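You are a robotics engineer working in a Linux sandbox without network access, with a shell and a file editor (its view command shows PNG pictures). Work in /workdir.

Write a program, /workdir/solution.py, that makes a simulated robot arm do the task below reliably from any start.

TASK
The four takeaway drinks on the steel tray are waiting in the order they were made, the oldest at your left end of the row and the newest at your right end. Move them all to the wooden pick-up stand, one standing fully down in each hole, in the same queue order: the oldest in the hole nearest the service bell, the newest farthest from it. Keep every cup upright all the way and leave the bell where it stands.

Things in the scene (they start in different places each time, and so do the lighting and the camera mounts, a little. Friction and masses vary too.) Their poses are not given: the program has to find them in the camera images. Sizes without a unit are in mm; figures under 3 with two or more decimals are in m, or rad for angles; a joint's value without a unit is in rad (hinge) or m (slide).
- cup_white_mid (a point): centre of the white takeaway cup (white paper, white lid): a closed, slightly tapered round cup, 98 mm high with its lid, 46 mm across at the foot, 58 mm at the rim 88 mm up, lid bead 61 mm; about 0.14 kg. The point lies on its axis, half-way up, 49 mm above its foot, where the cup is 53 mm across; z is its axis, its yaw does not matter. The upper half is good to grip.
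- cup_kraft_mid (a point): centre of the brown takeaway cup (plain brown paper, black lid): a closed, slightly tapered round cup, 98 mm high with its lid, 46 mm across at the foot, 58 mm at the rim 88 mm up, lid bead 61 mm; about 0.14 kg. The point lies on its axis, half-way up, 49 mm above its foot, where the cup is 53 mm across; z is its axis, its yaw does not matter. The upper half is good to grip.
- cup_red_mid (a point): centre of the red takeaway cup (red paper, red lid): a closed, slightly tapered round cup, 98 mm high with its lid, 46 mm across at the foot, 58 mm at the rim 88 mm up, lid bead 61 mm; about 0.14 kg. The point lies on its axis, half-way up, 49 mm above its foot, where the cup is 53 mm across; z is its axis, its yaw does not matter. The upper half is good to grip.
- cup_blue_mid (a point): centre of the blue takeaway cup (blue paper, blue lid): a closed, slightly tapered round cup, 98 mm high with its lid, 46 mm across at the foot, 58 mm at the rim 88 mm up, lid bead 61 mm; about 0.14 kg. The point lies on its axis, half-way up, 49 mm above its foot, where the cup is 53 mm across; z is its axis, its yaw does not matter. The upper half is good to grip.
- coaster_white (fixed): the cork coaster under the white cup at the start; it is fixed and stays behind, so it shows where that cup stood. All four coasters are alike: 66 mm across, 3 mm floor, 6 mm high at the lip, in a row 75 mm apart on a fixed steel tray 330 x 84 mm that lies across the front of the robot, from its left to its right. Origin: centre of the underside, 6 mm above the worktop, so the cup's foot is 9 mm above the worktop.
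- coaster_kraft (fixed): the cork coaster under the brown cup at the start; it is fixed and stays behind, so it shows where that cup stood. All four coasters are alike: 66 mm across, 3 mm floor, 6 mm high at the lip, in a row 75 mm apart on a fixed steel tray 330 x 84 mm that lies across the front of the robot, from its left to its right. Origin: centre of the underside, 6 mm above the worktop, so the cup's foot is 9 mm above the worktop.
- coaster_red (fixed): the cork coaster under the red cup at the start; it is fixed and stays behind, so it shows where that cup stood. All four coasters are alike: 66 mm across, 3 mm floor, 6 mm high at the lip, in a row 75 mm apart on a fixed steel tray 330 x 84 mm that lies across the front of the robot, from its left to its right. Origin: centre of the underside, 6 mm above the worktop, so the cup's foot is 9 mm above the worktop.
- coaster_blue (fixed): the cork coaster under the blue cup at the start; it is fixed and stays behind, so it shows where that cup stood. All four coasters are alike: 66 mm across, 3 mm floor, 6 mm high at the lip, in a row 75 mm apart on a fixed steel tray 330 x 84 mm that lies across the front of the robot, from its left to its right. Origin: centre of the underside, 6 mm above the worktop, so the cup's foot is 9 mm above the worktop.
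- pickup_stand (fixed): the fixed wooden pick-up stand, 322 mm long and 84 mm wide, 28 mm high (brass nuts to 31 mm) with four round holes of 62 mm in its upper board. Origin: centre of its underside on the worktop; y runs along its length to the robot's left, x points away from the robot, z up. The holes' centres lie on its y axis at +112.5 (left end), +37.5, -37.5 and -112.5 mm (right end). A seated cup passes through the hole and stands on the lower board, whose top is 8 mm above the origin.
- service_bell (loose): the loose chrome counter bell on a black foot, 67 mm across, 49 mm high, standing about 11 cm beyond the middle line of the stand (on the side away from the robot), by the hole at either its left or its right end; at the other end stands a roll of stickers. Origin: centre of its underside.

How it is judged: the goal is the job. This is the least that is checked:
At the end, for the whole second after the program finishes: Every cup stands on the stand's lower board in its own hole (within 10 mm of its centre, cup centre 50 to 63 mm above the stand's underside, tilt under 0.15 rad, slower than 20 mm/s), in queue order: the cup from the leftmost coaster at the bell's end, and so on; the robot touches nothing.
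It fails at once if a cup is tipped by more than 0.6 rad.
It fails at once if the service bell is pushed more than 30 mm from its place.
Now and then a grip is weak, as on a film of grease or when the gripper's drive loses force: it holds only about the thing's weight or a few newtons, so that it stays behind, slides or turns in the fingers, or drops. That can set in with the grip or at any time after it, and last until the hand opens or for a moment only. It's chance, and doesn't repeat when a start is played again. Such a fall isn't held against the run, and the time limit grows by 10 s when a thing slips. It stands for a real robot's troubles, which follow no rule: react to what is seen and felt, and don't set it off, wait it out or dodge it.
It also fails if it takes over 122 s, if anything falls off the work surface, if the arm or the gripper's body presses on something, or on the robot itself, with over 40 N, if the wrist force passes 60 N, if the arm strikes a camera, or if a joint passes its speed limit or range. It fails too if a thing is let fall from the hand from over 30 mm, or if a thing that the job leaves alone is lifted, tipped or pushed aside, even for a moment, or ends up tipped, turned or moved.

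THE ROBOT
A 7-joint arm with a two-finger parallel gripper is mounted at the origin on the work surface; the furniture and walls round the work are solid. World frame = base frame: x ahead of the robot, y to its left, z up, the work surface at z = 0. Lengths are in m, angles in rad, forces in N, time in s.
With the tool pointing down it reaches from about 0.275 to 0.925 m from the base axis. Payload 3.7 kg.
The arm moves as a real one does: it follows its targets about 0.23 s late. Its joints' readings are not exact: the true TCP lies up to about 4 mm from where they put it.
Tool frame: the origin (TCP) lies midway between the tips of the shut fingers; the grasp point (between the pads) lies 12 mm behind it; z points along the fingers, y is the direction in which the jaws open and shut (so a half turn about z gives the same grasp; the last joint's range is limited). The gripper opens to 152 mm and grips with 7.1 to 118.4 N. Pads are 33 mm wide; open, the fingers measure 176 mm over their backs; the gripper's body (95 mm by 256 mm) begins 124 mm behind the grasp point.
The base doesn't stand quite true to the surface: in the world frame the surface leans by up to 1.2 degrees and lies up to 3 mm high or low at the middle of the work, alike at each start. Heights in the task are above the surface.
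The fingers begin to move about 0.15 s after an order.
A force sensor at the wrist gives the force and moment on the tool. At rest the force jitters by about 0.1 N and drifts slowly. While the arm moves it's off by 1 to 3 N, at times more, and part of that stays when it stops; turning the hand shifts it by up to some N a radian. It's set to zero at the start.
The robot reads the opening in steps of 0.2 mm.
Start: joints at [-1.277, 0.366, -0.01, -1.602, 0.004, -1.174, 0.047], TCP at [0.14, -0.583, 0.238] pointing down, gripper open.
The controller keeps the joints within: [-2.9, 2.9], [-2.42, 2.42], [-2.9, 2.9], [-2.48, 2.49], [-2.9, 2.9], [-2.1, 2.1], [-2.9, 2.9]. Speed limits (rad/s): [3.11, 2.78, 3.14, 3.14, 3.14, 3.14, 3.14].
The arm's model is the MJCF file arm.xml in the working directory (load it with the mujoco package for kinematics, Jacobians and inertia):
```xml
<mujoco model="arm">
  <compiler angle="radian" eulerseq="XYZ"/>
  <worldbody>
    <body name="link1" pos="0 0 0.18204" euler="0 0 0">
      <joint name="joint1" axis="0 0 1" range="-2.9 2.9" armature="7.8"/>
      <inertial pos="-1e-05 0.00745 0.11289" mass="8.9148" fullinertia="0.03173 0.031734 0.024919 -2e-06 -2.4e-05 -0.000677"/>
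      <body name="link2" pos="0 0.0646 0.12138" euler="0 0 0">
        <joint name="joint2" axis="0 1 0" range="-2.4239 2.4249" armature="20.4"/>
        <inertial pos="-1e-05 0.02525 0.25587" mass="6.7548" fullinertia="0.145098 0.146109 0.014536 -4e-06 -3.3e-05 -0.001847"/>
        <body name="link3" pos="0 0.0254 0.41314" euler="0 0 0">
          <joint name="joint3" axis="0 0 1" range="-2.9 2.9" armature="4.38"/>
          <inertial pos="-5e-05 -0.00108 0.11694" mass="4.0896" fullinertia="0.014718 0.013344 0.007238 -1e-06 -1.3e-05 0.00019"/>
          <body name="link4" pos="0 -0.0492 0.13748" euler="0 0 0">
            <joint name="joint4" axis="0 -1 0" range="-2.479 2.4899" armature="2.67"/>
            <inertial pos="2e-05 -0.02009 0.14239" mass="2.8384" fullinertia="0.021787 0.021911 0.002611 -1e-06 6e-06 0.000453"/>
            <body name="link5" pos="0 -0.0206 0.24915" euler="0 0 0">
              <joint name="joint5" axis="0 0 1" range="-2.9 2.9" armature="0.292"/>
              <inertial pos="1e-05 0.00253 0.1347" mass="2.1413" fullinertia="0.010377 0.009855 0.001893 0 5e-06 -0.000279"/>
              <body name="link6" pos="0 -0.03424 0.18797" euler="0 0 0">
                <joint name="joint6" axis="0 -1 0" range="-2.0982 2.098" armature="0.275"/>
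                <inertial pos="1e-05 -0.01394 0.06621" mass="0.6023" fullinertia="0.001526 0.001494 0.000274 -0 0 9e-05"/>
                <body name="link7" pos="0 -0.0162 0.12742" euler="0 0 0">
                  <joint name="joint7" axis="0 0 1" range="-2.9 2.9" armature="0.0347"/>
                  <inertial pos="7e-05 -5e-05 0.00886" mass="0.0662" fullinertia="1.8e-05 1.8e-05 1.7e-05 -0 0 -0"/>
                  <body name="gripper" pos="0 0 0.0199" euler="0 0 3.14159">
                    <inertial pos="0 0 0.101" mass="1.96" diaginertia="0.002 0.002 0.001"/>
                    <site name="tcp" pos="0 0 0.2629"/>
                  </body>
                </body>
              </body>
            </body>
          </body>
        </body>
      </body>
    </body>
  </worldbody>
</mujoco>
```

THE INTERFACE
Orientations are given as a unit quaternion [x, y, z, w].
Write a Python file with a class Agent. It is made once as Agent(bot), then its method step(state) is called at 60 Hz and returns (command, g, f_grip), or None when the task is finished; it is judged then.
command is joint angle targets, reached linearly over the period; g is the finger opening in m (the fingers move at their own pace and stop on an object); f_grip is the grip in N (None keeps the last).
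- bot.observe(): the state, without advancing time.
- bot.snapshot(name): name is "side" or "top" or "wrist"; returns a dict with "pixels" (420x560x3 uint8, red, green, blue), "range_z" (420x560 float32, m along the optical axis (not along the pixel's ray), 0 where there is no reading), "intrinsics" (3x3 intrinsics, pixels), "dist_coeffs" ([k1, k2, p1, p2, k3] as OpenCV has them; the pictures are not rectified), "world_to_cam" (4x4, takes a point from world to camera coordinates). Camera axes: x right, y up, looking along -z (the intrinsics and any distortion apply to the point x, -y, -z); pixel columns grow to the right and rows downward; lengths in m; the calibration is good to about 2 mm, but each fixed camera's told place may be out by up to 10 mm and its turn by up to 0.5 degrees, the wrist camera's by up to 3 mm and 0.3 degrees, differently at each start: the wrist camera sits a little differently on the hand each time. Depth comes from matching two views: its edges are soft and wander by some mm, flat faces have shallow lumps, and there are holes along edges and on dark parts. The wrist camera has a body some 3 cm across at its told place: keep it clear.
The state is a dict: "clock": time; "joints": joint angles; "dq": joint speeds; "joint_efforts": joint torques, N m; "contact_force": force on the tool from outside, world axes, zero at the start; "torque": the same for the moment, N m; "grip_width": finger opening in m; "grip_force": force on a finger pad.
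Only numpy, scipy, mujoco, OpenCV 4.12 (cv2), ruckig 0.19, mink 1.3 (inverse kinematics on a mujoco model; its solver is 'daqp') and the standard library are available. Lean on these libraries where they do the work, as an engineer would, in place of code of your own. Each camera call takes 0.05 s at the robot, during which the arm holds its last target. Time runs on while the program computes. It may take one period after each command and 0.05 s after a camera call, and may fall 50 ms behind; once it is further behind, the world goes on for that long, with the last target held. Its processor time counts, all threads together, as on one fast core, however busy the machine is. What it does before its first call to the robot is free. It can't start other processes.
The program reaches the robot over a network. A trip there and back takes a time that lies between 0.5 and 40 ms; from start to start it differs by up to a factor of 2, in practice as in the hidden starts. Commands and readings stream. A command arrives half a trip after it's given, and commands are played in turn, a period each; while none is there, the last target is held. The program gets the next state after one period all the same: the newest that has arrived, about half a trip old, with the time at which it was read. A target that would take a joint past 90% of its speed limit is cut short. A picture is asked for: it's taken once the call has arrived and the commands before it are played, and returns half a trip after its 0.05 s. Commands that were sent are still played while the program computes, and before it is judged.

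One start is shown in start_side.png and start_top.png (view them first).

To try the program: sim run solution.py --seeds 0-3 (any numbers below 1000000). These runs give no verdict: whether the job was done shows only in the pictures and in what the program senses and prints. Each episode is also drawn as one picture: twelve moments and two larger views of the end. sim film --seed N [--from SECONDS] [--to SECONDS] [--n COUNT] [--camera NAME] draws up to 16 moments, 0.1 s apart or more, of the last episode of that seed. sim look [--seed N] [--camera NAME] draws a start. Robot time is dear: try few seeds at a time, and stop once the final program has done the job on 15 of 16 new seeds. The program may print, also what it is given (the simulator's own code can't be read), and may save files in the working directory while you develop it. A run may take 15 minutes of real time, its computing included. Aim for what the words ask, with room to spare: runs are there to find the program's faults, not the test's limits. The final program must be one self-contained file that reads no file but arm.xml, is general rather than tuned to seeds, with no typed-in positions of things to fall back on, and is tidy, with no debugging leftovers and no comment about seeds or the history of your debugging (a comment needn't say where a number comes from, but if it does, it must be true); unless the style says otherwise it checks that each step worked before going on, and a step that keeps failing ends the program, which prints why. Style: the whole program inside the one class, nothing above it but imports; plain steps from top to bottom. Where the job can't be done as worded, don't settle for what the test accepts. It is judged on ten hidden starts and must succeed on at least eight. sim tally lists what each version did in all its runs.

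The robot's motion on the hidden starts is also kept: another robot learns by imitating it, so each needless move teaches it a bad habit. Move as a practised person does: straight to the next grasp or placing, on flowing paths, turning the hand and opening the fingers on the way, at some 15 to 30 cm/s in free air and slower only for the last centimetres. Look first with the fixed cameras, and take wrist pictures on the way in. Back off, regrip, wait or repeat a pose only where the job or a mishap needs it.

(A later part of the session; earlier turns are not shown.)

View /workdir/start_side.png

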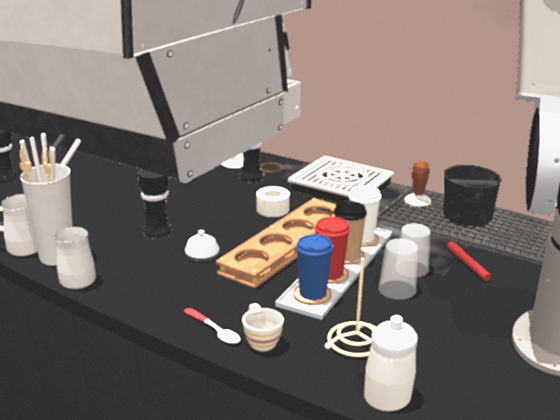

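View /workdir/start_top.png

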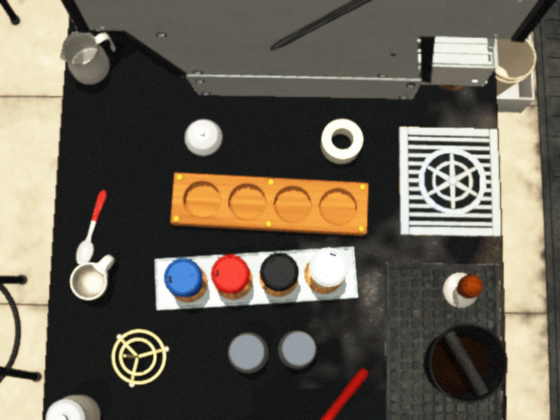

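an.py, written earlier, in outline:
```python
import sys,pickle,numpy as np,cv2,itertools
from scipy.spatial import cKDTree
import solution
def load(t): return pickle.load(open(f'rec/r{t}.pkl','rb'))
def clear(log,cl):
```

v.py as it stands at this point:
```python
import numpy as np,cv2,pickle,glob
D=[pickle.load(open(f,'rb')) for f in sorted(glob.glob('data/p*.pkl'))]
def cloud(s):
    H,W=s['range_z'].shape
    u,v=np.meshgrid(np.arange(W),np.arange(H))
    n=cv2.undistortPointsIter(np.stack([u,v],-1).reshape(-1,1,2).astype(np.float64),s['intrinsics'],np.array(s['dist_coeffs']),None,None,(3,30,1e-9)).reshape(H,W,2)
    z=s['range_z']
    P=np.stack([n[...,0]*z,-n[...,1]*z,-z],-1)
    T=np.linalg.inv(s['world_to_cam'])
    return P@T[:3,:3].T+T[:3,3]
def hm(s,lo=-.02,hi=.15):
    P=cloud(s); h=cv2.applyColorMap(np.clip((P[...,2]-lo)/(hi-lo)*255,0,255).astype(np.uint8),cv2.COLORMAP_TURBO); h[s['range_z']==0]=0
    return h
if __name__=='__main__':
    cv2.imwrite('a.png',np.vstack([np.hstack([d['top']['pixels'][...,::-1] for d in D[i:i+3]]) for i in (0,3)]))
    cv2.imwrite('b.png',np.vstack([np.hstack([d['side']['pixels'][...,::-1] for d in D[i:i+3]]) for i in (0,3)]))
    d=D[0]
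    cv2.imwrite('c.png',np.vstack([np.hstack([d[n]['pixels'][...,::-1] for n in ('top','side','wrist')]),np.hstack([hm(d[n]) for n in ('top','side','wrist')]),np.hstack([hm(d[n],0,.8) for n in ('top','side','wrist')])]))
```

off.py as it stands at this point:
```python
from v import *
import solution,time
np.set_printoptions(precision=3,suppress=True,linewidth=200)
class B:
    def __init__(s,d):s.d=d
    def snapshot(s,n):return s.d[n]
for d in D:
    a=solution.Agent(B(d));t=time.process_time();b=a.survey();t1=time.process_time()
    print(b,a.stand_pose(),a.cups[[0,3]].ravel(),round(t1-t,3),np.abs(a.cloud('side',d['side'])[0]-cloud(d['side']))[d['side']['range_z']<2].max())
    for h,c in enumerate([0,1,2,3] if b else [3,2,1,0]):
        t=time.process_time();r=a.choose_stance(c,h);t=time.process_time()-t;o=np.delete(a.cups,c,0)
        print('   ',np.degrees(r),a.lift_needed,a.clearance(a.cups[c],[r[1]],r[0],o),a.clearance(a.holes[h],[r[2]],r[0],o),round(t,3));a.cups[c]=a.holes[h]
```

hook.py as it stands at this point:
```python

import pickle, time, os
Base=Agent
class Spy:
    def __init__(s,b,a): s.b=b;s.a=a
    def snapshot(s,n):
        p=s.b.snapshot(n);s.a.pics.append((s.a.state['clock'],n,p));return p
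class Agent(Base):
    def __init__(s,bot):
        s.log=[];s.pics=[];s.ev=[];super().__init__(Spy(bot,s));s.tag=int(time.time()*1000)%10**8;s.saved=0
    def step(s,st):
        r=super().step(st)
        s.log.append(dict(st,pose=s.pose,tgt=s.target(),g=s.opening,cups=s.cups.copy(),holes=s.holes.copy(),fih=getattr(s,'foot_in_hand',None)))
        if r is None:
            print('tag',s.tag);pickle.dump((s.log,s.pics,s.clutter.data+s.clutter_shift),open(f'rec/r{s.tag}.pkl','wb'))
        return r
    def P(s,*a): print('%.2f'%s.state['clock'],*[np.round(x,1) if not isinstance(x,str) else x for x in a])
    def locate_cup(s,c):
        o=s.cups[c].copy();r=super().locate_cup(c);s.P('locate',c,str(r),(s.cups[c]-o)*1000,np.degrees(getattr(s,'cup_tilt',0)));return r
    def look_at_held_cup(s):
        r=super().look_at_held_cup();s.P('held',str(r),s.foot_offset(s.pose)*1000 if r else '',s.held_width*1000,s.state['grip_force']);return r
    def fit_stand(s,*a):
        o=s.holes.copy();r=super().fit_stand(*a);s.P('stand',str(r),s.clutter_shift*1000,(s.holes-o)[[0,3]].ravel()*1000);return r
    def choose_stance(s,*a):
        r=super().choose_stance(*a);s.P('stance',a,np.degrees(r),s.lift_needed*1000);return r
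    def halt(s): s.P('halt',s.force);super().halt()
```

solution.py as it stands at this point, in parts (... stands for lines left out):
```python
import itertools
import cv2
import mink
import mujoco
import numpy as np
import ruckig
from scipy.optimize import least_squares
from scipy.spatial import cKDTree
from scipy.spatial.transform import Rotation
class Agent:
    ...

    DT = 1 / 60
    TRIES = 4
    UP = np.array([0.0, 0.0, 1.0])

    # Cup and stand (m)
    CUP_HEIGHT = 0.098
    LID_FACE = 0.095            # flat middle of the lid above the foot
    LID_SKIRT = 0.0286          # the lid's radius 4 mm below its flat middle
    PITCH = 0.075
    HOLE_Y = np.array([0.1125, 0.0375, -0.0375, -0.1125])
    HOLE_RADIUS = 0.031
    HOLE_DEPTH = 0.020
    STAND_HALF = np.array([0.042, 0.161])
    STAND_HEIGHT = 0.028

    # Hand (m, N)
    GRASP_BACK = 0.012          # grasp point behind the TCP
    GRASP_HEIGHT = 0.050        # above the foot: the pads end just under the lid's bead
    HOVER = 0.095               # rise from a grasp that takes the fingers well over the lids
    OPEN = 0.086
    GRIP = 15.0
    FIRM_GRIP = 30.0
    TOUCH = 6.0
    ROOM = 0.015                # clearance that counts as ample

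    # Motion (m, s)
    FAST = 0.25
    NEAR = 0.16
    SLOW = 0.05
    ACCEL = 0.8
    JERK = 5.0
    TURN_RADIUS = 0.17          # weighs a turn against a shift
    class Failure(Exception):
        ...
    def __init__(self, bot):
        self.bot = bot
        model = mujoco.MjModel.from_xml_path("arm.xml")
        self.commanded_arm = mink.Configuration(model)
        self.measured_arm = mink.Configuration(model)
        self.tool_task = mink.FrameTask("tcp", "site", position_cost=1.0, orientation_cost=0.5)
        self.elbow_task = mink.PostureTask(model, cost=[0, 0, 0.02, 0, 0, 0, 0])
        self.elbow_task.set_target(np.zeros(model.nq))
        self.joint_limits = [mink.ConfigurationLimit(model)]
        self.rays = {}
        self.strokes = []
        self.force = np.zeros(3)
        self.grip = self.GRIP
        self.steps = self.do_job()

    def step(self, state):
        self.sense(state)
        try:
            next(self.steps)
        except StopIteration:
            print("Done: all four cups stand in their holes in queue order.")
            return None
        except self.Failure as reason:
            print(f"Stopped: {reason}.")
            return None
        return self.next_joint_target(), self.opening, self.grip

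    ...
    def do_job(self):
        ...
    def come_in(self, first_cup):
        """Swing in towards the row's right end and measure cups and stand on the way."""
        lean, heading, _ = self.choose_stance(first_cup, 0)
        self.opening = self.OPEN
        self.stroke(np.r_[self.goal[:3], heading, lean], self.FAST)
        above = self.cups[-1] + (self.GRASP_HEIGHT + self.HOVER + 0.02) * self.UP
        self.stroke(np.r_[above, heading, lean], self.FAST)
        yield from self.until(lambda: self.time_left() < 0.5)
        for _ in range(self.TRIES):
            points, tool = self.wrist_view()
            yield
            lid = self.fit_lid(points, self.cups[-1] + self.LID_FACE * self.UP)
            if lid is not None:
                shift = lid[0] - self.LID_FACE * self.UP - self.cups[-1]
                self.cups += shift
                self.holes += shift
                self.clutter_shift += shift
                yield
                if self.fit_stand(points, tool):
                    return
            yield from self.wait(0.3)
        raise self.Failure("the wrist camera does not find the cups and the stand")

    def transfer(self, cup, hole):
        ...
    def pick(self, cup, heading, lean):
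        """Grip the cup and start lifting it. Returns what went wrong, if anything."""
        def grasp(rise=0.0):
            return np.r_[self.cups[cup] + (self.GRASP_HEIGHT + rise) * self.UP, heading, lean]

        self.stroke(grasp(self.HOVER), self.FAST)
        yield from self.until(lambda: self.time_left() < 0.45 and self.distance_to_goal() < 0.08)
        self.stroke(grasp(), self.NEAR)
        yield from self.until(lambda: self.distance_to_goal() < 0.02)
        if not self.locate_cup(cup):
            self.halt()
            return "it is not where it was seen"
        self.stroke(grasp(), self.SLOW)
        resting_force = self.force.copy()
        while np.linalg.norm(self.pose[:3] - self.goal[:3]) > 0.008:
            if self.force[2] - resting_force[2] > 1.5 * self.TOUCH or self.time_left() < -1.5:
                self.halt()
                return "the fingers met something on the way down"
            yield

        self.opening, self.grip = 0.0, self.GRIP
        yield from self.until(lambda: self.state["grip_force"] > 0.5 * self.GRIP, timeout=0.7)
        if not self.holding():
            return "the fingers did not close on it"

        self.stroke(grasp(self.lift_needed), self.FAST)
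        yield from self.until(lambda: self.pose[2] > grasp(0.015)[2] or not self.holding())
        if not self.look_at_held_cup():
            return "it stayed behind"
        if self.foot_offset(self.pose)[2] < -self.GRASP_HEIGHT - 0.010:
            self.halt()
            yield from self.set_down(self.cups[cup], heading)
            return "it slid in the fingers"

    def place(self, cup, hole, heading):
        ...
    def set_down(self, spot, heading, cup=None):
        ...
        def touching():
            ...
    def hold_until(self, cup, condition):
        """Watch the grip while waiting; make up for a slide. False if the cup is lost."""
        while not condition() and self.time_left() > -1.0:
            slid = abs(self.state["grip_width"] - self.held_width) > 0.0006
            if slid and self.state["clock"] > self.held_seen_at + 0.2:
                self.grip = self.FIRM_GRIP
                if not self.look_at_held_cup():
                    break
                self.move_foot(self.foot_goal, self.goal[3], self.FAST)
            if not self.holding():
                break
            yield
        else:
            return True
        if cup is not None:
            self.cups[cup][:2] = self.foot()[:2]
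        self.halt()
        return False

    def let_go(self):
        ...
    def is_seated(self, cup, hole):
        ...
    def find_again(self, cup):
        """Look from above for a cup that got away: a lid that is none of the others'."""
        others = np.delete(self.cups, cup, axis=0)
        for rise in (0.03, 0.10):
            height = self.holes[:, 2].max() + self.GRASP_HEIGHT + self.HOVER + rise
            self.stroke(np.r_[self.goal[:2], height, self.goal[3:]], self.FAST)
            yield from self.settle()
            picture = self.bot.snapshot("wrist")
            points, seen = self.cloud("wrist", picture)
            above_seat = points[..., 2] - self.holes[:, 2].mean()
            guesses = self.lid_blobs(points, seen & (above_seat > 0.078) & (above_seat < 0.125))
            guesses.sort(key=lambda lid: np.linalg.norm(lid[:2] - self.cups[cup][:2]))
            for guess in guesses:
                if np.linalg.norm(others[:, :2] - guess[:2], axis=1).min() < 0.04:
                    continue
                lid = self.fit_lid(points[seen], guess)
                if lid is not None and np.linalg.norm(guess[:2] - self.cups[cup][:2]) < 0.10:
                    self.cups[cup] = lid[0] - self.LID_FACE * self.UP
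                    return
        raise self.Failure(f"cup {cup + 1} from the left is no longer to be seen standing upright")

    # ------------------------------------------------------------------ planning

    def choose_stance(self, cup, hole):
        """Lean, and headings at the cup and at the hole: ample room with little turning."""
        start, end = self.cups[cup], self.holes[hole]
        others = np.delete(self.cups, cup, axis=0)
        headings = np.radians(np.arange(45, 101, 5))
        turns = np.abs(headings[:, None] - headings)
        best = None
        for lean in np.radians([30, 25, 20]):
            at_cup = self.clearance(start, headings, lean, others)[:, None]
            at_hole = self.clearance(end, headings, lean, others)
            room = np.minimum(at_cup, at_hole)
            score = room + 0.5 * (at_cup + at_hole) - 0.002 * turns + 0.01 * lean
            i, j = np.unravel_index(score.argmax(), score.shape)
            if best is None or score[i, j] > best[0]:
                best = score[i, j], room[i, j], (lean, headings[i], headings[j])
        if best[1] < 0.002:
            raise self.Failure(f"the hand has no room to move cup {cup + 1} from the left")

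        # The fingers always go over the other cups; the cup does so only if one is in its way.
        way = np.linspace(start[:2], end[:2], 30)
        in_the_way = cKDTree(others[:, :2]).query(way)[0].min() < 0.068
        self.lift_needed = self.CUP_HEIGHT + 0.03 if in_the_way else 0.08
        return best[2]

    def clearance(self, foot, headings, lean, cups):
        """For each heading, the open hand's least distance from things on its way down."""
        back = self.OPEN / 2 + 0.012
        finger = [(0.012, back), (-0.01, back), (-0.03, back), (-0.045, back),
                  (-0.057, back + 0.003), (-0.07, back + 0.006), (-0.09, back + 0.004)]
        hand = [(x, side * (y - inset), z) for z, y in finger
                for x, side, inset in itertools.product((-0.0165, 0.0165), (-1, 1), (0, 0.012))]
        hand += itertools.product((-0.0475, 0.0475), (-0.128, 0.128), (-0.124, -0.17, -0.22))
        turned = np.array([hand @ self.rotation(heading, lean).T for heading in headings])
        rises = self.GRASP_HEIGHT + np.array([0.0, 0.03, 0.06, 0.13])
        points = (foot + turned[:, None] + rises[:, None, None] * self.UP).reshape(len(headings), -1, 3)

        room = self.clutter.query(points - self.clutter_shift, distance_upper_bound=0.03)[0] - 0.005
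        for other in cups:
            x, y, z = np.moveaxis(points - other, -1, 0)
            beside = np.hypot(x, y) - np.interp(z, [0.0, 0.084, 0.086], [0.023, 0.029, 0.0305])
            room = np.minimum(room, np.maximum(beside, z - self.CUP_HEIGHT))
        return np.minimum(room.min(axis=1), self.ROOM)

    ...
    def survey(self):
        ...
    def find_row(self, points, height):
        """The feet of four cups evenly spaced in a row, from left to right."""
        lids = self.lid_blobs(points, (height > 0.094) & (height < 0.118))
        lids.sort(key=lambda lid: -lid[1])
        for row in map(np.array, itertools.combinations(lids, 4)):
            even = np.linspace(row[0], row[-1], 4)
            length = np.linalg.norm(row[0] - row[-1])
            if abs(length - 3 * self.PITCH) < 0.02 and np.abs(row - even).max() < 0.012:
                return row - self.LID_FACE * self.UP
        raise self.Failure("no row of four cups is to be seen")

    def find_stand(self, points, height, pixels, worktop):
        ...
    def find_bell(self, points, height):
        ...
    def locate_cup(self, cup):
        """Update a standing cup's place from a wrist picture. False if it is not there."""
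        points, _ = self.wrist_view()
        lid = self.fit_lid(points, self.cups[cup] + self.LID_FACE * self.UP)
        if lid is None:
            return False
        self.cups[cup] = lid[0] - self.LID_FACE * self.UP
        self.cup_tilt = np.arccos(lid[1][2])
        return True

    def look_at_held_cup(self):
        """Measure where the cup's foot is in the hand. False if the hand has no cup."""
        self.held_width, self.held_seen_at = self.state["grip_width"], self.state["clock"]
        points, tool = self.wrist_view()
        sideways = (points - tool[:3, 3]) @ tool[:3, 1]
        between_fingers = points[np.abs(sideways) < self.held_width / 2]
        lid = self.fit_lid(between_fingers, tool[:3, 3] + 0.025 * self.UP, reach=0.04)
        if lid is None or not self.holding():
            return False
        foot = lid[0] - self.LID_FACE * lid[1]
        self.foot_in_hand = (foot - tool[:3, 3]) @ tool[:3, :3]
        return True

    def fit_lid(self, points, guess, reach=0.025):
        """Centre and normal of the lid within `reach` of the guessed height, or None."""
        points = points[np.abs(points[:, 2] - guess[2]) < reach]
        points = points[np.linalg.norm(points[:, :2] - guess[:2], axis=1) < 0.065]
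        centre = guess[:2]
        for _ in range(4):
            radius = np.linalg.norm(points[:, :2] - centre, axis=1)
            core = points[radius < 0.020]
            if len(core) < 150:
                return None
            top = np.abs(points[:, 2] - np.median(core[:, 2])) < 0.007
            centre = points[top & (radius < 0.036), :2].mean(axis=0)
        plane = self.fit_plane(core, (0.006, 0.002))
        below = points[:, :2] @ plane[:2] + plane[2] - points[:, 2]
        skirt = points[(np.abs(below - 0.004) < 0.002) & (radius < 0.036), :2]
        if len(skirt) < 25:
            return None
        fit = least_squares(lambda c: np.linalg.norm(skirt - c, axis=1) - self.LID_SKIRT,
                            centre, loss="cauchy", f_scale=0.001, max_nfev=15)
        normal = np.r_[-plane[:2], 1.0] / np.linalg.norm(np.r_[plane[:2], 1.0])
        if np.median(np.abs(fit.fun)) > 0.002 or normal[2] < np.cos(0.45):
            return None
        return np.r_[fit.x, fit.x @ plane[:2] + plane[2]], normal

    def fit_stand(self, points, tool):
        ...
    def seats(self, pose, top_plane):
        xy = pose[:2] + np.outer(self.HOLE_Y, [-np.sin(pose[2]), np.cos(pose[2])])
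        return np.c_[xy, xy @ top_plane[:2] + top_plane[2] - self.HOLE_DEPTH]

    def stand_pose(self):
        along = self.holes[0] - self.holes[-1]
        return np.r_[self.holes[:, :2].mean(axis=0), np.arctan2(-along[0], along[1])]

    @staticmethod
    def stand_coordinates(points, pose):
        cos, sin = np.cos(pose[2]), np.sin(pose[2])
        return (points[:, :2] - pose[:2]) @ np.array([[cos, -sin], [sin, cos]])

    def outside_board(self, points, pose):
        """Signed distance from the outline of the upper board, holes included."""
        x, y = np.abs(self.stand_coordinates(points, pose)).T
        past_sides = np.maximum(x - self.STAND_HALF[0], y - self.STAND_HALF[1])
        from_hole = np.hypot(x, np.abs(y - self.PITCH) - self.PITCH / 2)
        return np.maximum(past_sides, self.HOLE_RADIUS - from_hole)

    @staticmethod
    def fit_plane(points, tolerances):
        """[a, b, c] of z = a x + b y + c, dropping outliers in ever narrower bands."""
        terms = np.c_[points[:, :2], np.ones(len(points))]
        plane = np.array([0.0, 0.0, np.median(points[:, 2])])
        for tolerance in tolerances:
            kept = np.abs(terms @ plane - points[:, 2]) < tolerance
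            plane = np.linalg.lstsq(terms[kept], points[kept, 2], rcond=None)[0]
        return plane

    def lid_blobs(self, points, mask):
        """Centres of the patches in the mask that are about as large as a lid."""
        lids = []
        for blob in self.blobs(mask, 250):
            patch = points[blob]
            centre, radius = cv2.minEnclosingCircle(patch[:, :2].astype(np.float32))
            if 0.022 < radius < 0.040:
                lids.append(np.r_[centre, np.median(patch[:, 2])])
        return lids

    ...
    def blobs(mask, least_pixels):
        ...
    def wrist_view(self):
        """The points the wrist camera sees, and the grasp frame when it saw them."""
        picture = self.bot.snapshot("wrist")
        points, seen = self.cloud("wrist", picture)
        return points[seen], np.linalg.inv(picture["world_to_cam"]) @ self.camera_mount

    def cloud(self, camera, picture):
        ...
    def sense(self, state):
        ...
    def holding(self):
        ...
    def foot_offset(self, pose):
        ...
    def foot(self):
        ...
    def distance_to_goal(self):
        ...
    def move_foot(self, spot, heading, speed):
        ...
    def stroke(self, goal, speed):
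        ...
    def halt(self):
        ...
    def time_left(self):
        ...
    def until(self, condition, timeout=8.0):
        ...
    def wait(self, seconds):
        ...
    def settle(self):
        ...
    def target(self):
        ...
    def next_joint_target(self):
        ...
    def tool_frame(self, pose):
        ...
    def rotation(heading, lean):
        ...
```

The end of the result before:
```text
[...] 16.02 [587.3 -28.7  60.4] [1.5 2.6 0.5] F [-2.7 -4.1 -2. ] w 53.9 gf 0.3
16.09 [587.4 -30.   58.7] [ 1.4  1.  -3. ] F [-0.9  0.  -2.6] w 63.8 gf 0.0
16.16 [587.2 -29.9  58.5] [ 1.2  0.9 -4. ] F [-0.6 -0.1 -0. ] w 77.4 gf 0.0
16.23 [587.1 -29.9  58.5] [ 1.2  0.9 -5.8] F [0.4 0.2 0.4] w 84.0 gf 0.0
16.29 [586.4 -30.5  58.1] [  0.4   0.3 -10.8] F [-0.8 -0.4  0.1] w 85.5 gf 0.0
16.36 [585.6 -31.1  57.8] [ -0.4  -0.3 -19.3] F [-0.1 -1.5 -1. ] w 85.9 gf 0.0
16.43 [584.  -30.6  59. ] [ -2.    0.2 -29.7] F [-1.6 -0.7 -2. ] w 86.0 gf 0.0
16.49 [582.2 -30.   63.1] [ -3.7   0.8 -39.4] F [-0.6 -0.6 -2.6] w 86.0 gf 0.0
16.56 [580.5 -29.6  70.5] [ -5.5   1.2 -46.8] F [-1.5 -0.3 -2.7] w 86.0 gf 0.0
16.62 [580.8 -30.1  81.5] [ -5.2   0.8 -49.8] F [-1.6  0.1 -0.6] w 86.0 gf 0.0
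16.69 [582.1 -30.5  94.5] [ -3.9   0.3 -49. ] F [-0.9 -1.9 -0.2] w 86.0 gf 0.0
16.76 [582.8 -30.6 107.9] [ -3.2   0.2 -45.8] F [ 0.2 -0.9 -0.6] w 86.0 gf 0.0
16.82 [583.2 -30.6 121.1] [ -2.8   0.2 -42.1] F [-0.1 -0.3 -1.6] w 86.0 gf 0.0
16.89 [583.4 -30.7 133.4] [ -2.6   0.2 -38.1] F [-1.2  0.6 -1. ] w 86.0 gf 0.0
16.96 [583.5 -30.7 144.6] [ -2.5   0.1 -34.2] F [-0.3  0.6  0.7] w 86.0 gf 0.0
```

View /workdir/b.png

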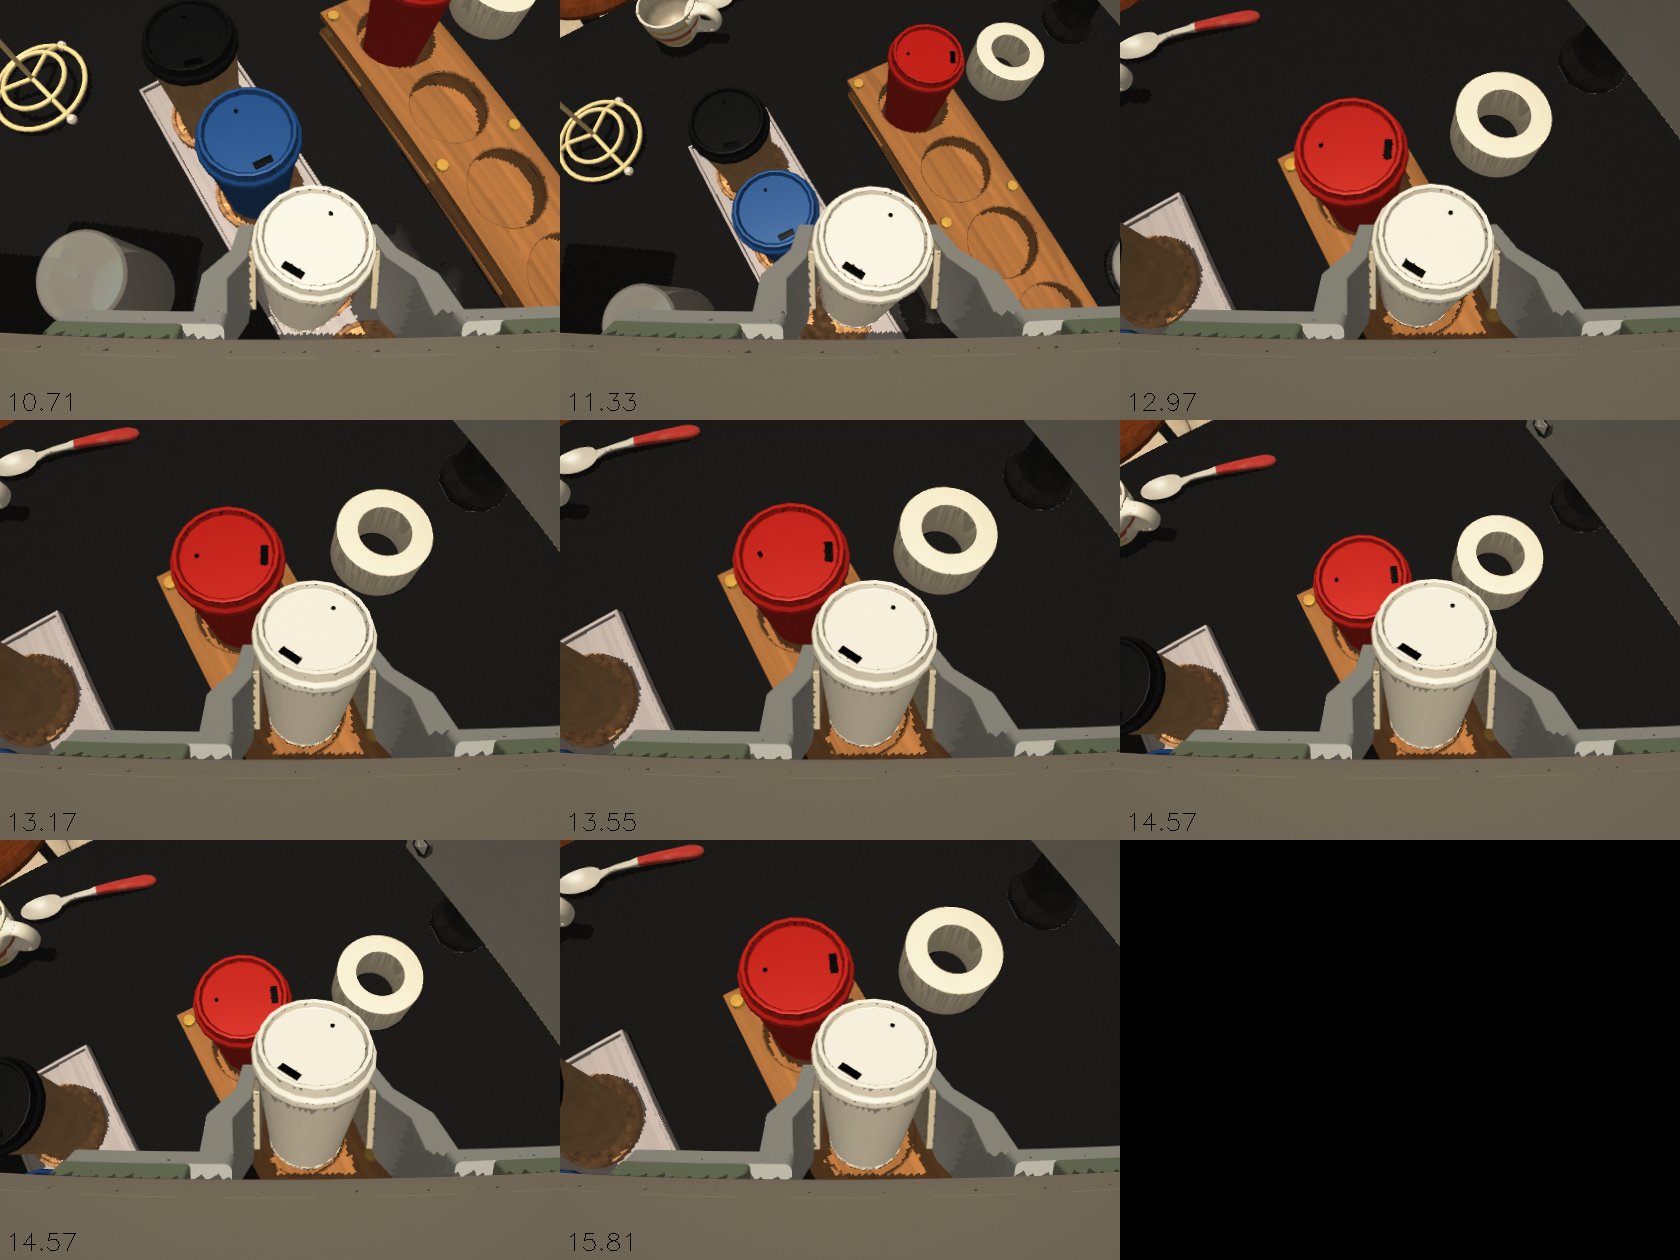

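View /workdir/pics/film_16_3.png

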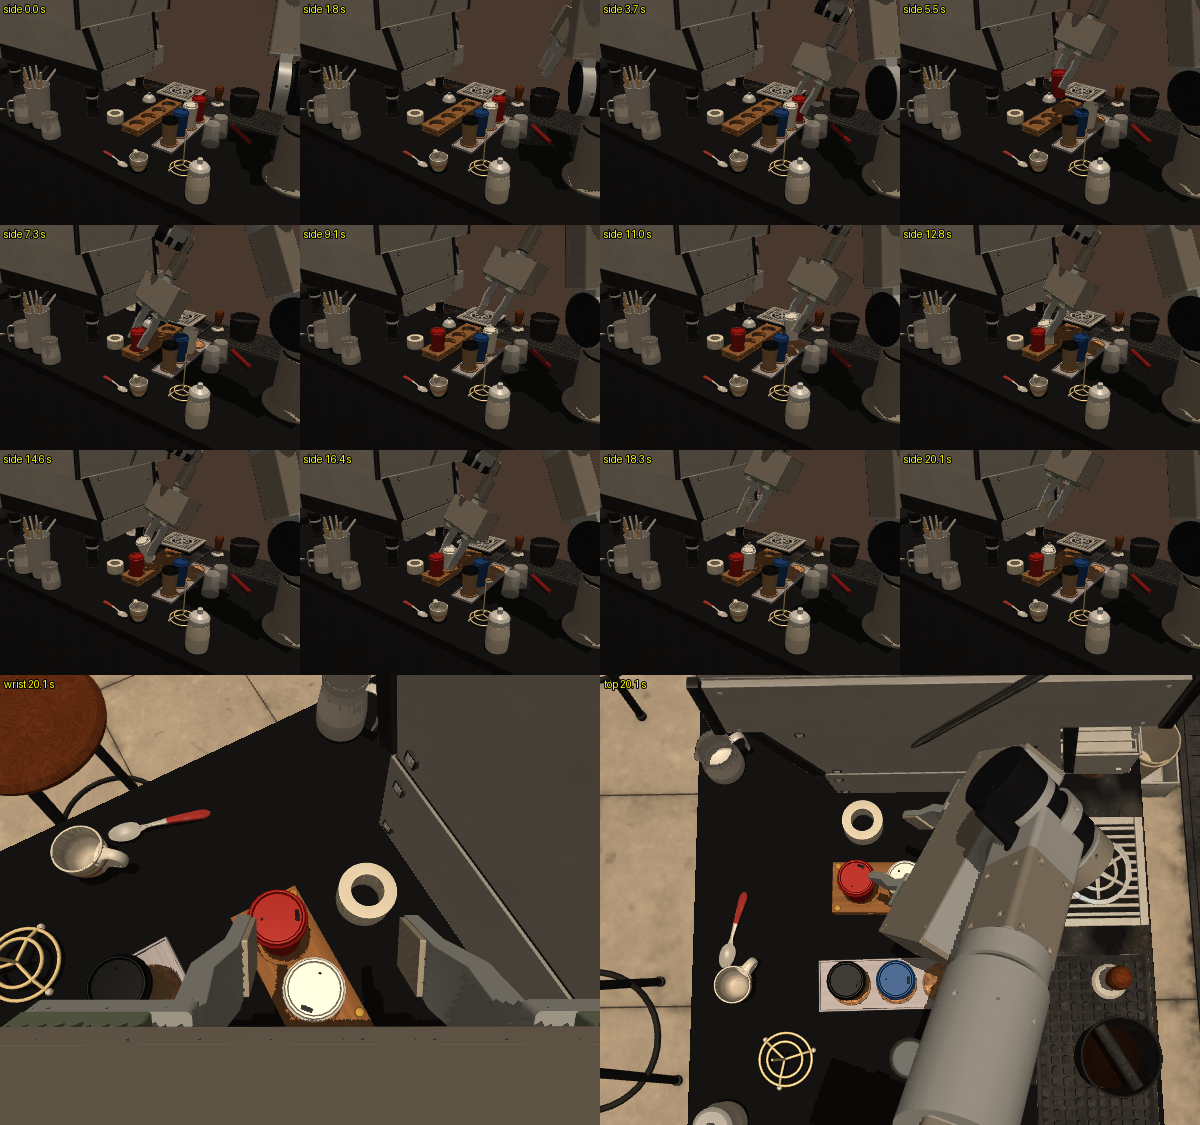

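```bash
cd /workdir; cat > cam.py <<'E'
from an import *
import v,sys
np.set_printoptions(precision=1,suppress=True,linewidth=200)
for t in sys.argv[1:]:
    log,pics,_=load(t);a=A(None)
    T=a.tool_frame(log[0]['pose']);p=pics[0][2]
    P=(v.cloud(p)[p['range_z']>0]-T[:3,3])@T[:3,:3]*1000
    F=P[(abs(P[:,1])>70)&(abs(P[:,1])<100)&(P[:,2]>-90)&(P[:,2]<0)]
    side=F[(F[:,0]>10)&(F[:,2]<-40)];h,e=np.histogram(side[:,0],np.arange(10,25,.5))
    pad=F[(F[:,2]>-25)&(abs(F[:,0])<11)];yl,yr=np.median(pad[pad[:,1]<0,1]),np.median(pad[pad[:,1]>0,1])
    f=[l['fih'] for l in log if l['fih'] is not None];f=[f[0]]+[b for a_,b in zip(f,f[1:]) if (a_!=b).any()]
    print(t,'side x %.1f  y mid %.1f'%(e[h.argmax()]+.25,(yl+yr)/2),'foot along heading',np.array([(A.rotation(0,np.radians(30))@x)[0]*1000 for x in f]))
E
python cam.py 15160927 15160805 15293968 15293979 15293876 15293799 15347275 15357189
```

```text
15160927 side x 15.8  y mid 1.2 foot along heading [-0.4  0.1 -0.1 -0.9]
15160805 side x 16.2  y mid -1.4 foot along heading [-0.6 -0.2  0.7  0.4]
15293968 side x 15.2  y mid 1.1 foot along heading [ -2.1  -0.4  -0.2 -11.6]
15293979 side x 17.8  y mid 0.6 foot along heading [ -3.7 -17.2 -14.4 -13.8 -13.6 -13.6 -11.1]
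15293876 side x 18.2  y mid 0.7 foot along heading [ 0.2  0.7 -2.3 -0.5]
15293799 side x 19.2  y mid 1.6 foot along heading [ 0.1  0.9 -2.6  0.9]
15347275 side x 17.2  y mid 1.3 foot along heading [ 0.5  3.4 -1.9 -0.9]
15357189 side x 17.2  y mid 0.0 foot along heading [-6.7 -4.  -1.1 -0.9]
```

```bash
cd /workdir; cat > toy.py <<'E'
import mujoco,numpy as np
from scipy.spatial.transform import Rotation as Ro
def run(lean,ahead,gh,N=15,yaw=0,nf=32,tors=.002,mu=.8):
    a=np.linspace(0,2*np.pi,nf,endpoint=False)+yaw
    V=np.vstack([np.c_[r*np.cos(a),r*np.sin(a),z+0*a] for r,z in((.023,0),(.029,.088))])
    x=f'''<mujoco><option timestep=".001" cone="elliptic" impratio="10" noslip_iterations="0"><flag multiccd="enable"/></option><default><geom condim="4" friction="{mu} {tors} .0001" solref=".005 1"/></default>
<asset><mesh name="c" vertex="{' '.join(map(str,V.ravel()))}"/></asset><worldbody><geom type="plane" size="1 1 .1"/>
<body><freejoint/><inertial pos="0 0 .049" mass=".14" diaginertia="1.2e-4 1.2e-4 5e-5"/><geom type="mesh" mesh="c"/><geom type="cylinder" size=".0305 .003" pos="0 0 .090"/></body>
<body pos="{ahead} 0 {gh}" gravcomp="1"><joint name="z" type="slide" axis="0 0 1" damping="500"/><inertial pos="0 0 0" mass="3" diaginertia="1 1 1"/>'''
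    for s in(1,-1): x+=f'<body euler="0 {-lean} 0" gravcomp="1"><joint name="f{s}" type="slide" axis="0 {-s} 0" damping="100" armature="1"/><geom type="box" size=".0165 .003 .0225" pos="0 {s*.038} .0105"/></body>'
    x+=f'</body></worldbody><equality><joint joint1="f1" joint2="f-1"/></equality><actuator><position joint="z" kp="10000"/><motor joint="f1"/><motor joint="f-1"/></actuator></mujoco>'
    m=mujoco.MjModel.from_xml_string(x);d=mujoco.MjData(m);d.ctrl[1:]=N
    for i in range(2000):
        d.ctrl[0]=np.clip((d.time-.5)*.15,0,.08);mujoco.mj_step(m,d)
    return np.degrees(np.arccos(d.xmat[1][8]))*np.sign(d.xmat[1][2])
for lean in(30,22):
  for ah in(-3,0,3,5,7,10,14):
    print(lean,ah,[np.round([run(lean,ah/1e3,.048,yaw=y,tors=t,nf=nf) for y in(0,.05,.1,.15)],1) for t,nf in((.0005,32),(.003,24))])
E
python toy.py
```

```text
30 -3 [array([4.2, 5.2, 5.2, 5.2]), array([0.1, 1.5, 2.4, 2.4])]
30 0 [array([3.9, 3.2, 3.6, 3.1]), array([0. , 1.2, 1.4, 1.4])]
30 3 [array([ 0. , -0.9, -1.3, -0.2]), array([-0. ,  0.4, -0.5, -0.5])]
30 5 [array([ 0. , -0.7, -4.5, -0.3]), array([-0. , -0.3, -1.7, -1.7])]
30 7 [array([ 0. , -0.6, -4.7, -0.4]), array([-0. , -0.3, -1.8, -2.3])]
30 10 [array([ 0. , -0.7, -4.9, -0.4]), array([-0. , -0.3, -1.8, -2.3])]
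30 14 [array([ 0. , -0.7, -5.2, -0.4]), array([-0. , -0.3, -1.8, -2.3])]
22 -3 [array([0.9, 1.5, 0.1, 1.5]), array([0.4, 0.6, 0.2, 0. ])]
22 0 [array([ 0.1, -0.2, -4.5, -0.2]), array([-0.1, -0.2, -1.4, -1.8])]
22 3 [array([ 0. , -0.2, -4.7, -0.2]), array([-0. , -0.2, -0.7, -2.2])]
22 5 [array([ 0. , -0.2, -4.8, -0.2]), array([-0. , -0.2, -0.7, -2.3])]
22 7 [array([ 0. , -0.2, -4.9, -0.2]), array([-0. , -0.2, -0.7, -2.3])]
22 10 [array([ 0. , -0.2, -5.1, -0.2]), array([-0. , -0.2, -0.7, -2.3])]
22 14 [array([ 0. , -0.2, -5.3, -0.2]), array([-0. , -0.2, -0.7, -2.2])]
```

```bash
cd /workdir; python - <<'E'
s=open('solution.py').read()
def rep(a,b):
    global s
    assert s.count(a)==1,(a,s.count(a));s=s.replace(a,b)
rep("    GRASP_HEIGHT = 0.050        # above the foot: the pads end just under the lid's bead\n",
"    GRASP_HEIGHT = 0.048        # above the foot: the pads end just under the lid's bead\n    PAD_HALF_WIDTH = 0.0165\n    PAD_BACK = 0.033            # the pads' back edge behind the grasp point\n")
rep("    FIRM_GRIP = 30.0\n","")
rep("                self.grip = self.FIRM_GRIP\n","")
rep("        self.grip = self.GRIP\n","")
rep("self.opening, self.grip\n","self.opening, self.GRIP\n")
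rep("self.opening, self.grip = 0.0, self.GRIP","self.opening = 0.0")
rep("return np.r_[self.cups[cup] + (self.GRASP_HEIGHT + rise) * self.UP, heading, lean]","return self.grasp_pose(self.cups[cup] + rise * self.UP, heading, lean)")
rep("""        above = self.cups[-1] + (self.GRASP_HEIGHT + self.HOVER + 0.02) * self.UP
        self.stroke(np.r_[above, heading, lean], self.FAST)
""","""        above = self.cups[-1] + (self.HOVER + 0.02) * self.UP
        self.stroke(self.grasp_pose(above, heading, lean), self.FAST)
""")
rep("self.goal[:3]) > 0.008:","self.goal[:3]) > 0.005:")
rep("""    def choose_stance(""","""    def grasp_pose(self, foot, heading, lean):
        \"\"\"The cup's axis crosses the pads' back edge; on their steep side edge it would pivot.\"\"\"
        top_corner = self.PAD_HALF_WIDTH * np.cos(lean) - self.PAD_BACK * np.sin(lean)
        ahead = 0.005 - top_corner
        shift = [ahead * np.cos(heading), ahead * np.sin(heading), self.GRASP_HEIGHT]
        return np.r_[foot + shift, heading, lean]

    def choose_stance(""")
rep("""        turned = np.array([hand @ self.rotation(heading, lean).T for heading in headings])
        rises = self.GRASP_HEIGHT + np.array([0.0, 0.03, 0.06, 0.13])
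        points = (foot + turned[:, None] + rises[:, None, None] * self.UP).reshape(len(headings), -1, 3)
""","""        frames = [self.tool_frame(self.grasp_pose(foot, heading, lean)) for heading in headings]
        at_grasp = np.array([hand @ frame[:3, :3].T + frame[:3, 3] for frame in frames])
        points = np.hstack([at_grasp + rise * self.UP for rise in (0.0, 0.025, 0.05, 0.13)])
""")
rep("itertools.product((-0.0165, 0.0165), (-1, 1), (0, 0.012))]","itertools.product(edges, (-1, 1), (0, 0.012))]")
rep("        hand = [(x, side","        edges = (-self.PAD_HALF_WIDTH, self.PAD_HALF_WIDTH)\n        hand = [(x, side")
# lid fit
a=s.index("        centre = guess[:2]\n");b=s.index("        skirt = points[")
s=s[:a]+"""        centre = guess[:2]
        for tolerances in [(0.008,)] * 3 + [(0.008, 0.003, 0.002)] * 2:
            radius = np.linalg.norm(points[:, :2] - centre, axis=1)
            core = points[radius < 0.019]
            if len(core) < 150:
                return None
            plane = self.fit_plane(core[::2], tolerances)
            below = points[:, :2] @ plane[:2] + plane[2] - points[:, 2]
            on_lid = (np.abs(below) < 0.005) & (radius < 0.036)
            if on_lid.sum() < 150:
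                return None
            centre = points[on_lid, :2].mean(axis=0)
"""+s[b:]
a=s.index("    def lid_blobs");b=s.index("    @staticmethod\n    def blobs")
s=s[:a]+'''    def find_lids(self, points):
        """Centres of the patches of points that, seen from above, are as large as a lid."""
        if len(points) == 0:
            return []
        cells = tuple(((points[:, :2] - points[:, :2].min(axis=0)) / 0.003).astype(int).T)
        grid = np.zeros(np.max(cells, axis=1) + 1, bool)
        grid[cells] = True
        lids = []
        for blob in self.blobs(grid, 120):
            patch = points[blob[cells]]
            centre, radius = cv2.minEnclosingCircle(patch[:, :2].astype(np.float32))
            if 0.022 < radius < 0.040:
                lids.append(np.r_[centre, np.median(patch[:, 2])])
        return lids

'''+s[b:]
rep("self.lid_blobs(points, (height > 0.094) & (height < 0.118))","self.find_lids(points[(height > 0.094) & (height < 0.118)])")
rep("""            picture = self.bot.snapshot("wrist")
            points, seen = self.cloud("wrist", picture)
            above_seat = points[..., 2] - self.holes[:, 2].mean()
            guesses = self.lid_blobs(points, seen & (above_seat > 0.078) & (above_seat < 0.125))
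""","""            points, _ = self.wrist_view()
            above_seat = points[:, 2] - self.holes[:, 2].mean()
            guesses = self.find_lids(points[(above_seat > 0.080) & (above_seat < 0.125)])
""")
rep("self.fit_lid(points[seen], guess)","self.fit_lid(points, guess)")
rep("""        foot = lid[0] - self.LID_FACE * lid[1]
""","""        centre, axis = lid
        foot = centre - self.LID_FACE * axis
        foot[2] -= self.FOOT_RADIUS * np.hypot(*axis[:2])       # a tilted foot lands on its rim
""")
rep("    LID_FACE = ","    FOOT_RADIUS = 0.023\n    LID_FACE = ")
rep("[0.023, 0.029, 0.0305]","[self.FOOT_RADIUS, 0.029, 0.0305]")
open('solution.py','w').write(s)
h=open('hook.py').read()
h=h.replace("s.held_width*1000,","'tilt',np.degrees(np.arccos(s.ln[2])),s.held_width*1000,")+"""    def fit_lid(s,*a,**k):
        r=super().fit_lid(*a,**k)
        if r is not None: s.ln=r[1]
        return r
"""
open('hook.py','w').write(h)
E
cat > t2.py <<'E'
from an import *
import time
np.set_printoptions(precision=1,suppress=True,linewidth=200)
log,pics,_=load(15293979)
class B:
    def snapshot(s,n):return s.p
b=B();a=A(b);a.camera_mount=pics[0][2]['world_to_cam']@a.tool_frame(log[0]['pose'])
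for t,n,p in pics[2:]:
    l=[l for l in log if l['clock']<=t][-1];a.state=l;b.p=p
    if l['g']==0:
        t0=time.process_time();r=a.look_at_held_cup();print(t,r,a.foot_offset(l['pose'])*1000,round(time.process_time()-t0,3))
    else:
        P,_=a.wrist_view();h=P[:,2]-l['holes'][:,2].mean();L=a.find_lids(P[(h>.08)&(h<.125)]);print(t,[(x*1000,a.fit_lid(P,x) is not None) for x in L])
E
export OMP_NUM_THREADS=1 OPENBLAS_NUM_THREADS=1; python t2.py; python off.py
```

```text
2.0667 [(array([303.7, -43.8,  90.8]), True), (array([ 426.8, -173.5,  107.1]), True), (array([424.1, -95.4, 107.6]), True), (array([418.4, -24.1, 107.7]), True)]
2.6417 [(array([ 424.2, -172.8,  107.2]), True), (array([423.7, -95.1, 107.7]), True)]
4.175 True [ -1.8  -2.9 -52.8] 0.026
7.7917 []
9.125 [(array([420.6, -94.1, 108. ]), True), (array([419.8, -22.4, 108.6]), True), (array([422.4,  57.5, 109. ]), True), (array([581. ,  34.1, 107.8]), True)]
10.7083 True [ -9.5 -14.  -55.7] 0.026
11.3333 True [-12.6  -9.4 -59.3] 0.023
12.9667 True [-11.6  -9.1 -57.3] 0.024
13.1667 True [ -7.8 -12.3 -51.3] 0.025
13.55 True [ -8.1 -12.9 -51.1] 0.026
14.575 True [ -8.7 -14.5 -50.9] 0.027
14.575 True [ -8.7 -14.6 -50.9] 0.024
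15.8083 []
17.525 [(array([419.6,  54. , 109.8]), True), (array([579.2, -37.3, 108.3]), True), (array([579.9,  37.7, 108.8]), True)]
18.6583 [(array([421.9,  54.1, 110.3]), True), (array([578.9, -37.6, 108.8]), True), (array([577. ,  39. , 109.3]), True)]
False [ 0.565 -0.002  0.068] [ 0.447  0.058  0.014  0.428 -0.164  0.012] 0.075 7.147865469137038e-05
    [30. 65. 65.] 0.128 [0.015] [0.015] 0.018
    [25. 80. 80.] 0.128 [0.015] [0.015] 0.019
    [30. 75. 75.] 0.08 [0.015] [0.015] 0.016
    [30. 70. 70.] 0.128 [0.015] [0.012] 0.016
False [ 0.576 -0.057 -0.085] [ 0.441  0.061  0.017  0.422 -0.162  0.014] 0.075 7.537308881855331e-05
    [30. 65. 55.] 0.128 [0.015] [0.015] 0.017
    [30. 65. 65.] 0.128 [0.015] [0.015] 0.018
    [30. 70. 70.] 0.128 [0.015] [0.015] 0.016
    [30. 65. 65.] 0.128 [0.015] [0.015] 0.014
False [ 0.578 -0.085 -0.025] [ 0.421  0.049  0.01   0.423 -0.18   0.01 ] 0.073 7.856843566311777e-05
    [30. 70. 60.] 0.128 [0.015] [0.015] 0.017
    [25. 65. 60.] 0.08 [0.015] [0.012] 0.017
    [30. 70. 65.] 0.128 [0.015] [0.013] 0.017
    [30. 65. 65.] 0.128 [0.015] [0.012] 0.014
True [0.562 0.029 0.052] [ 0.415  0.113  0.008  0.431 -0.111  0.005] 0.072 7.200924036443457e-05
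    [30. 80. 70.] 0.08 [0.015] [0.015] 0.017
    [20. 85. 65.] 0.08 [0.015] [0.014] 0.018
    [30. 85. 70.] 0.08 [0.015] [0.013] 0.02
    [20. 60. 60.] 0.08 [0.015] [0.011] 0.019
False [ 0.568 -0.059  0.062] [ 0.442  0.088  0.003  0.432 -0.138  0.001] 0.071 7.431615322661678e-05
    [30. 70. 65.] 0.128 [0.015] [0.015] 0.017
    [20. 65. 65.] 0.08 [0.015] [0.014] 0.019
    [30. 70. 70.] 0.128 [0.015] [0.012] 0.018
    [30. 65. 65.] 0.128 [0.015] [0.009] 0.016
False [ 0.554  0.046 -0.036] [ 0.439  0.078  0.001  0.421 -0.147 -0.   ] 0.07 7.365302618356218e-05
    [30. 65. 65.] 0.128 [0.015] [0.015] 0.018
    [30. 70. 70.] 0.128 [0.015] [0.015] 0.018
    [30. 70. 70.] 0.08 [0.015] [0.015] 0.023
    [30. 70. 70.] 0.128 [0.015] [0.015] 0.019
```

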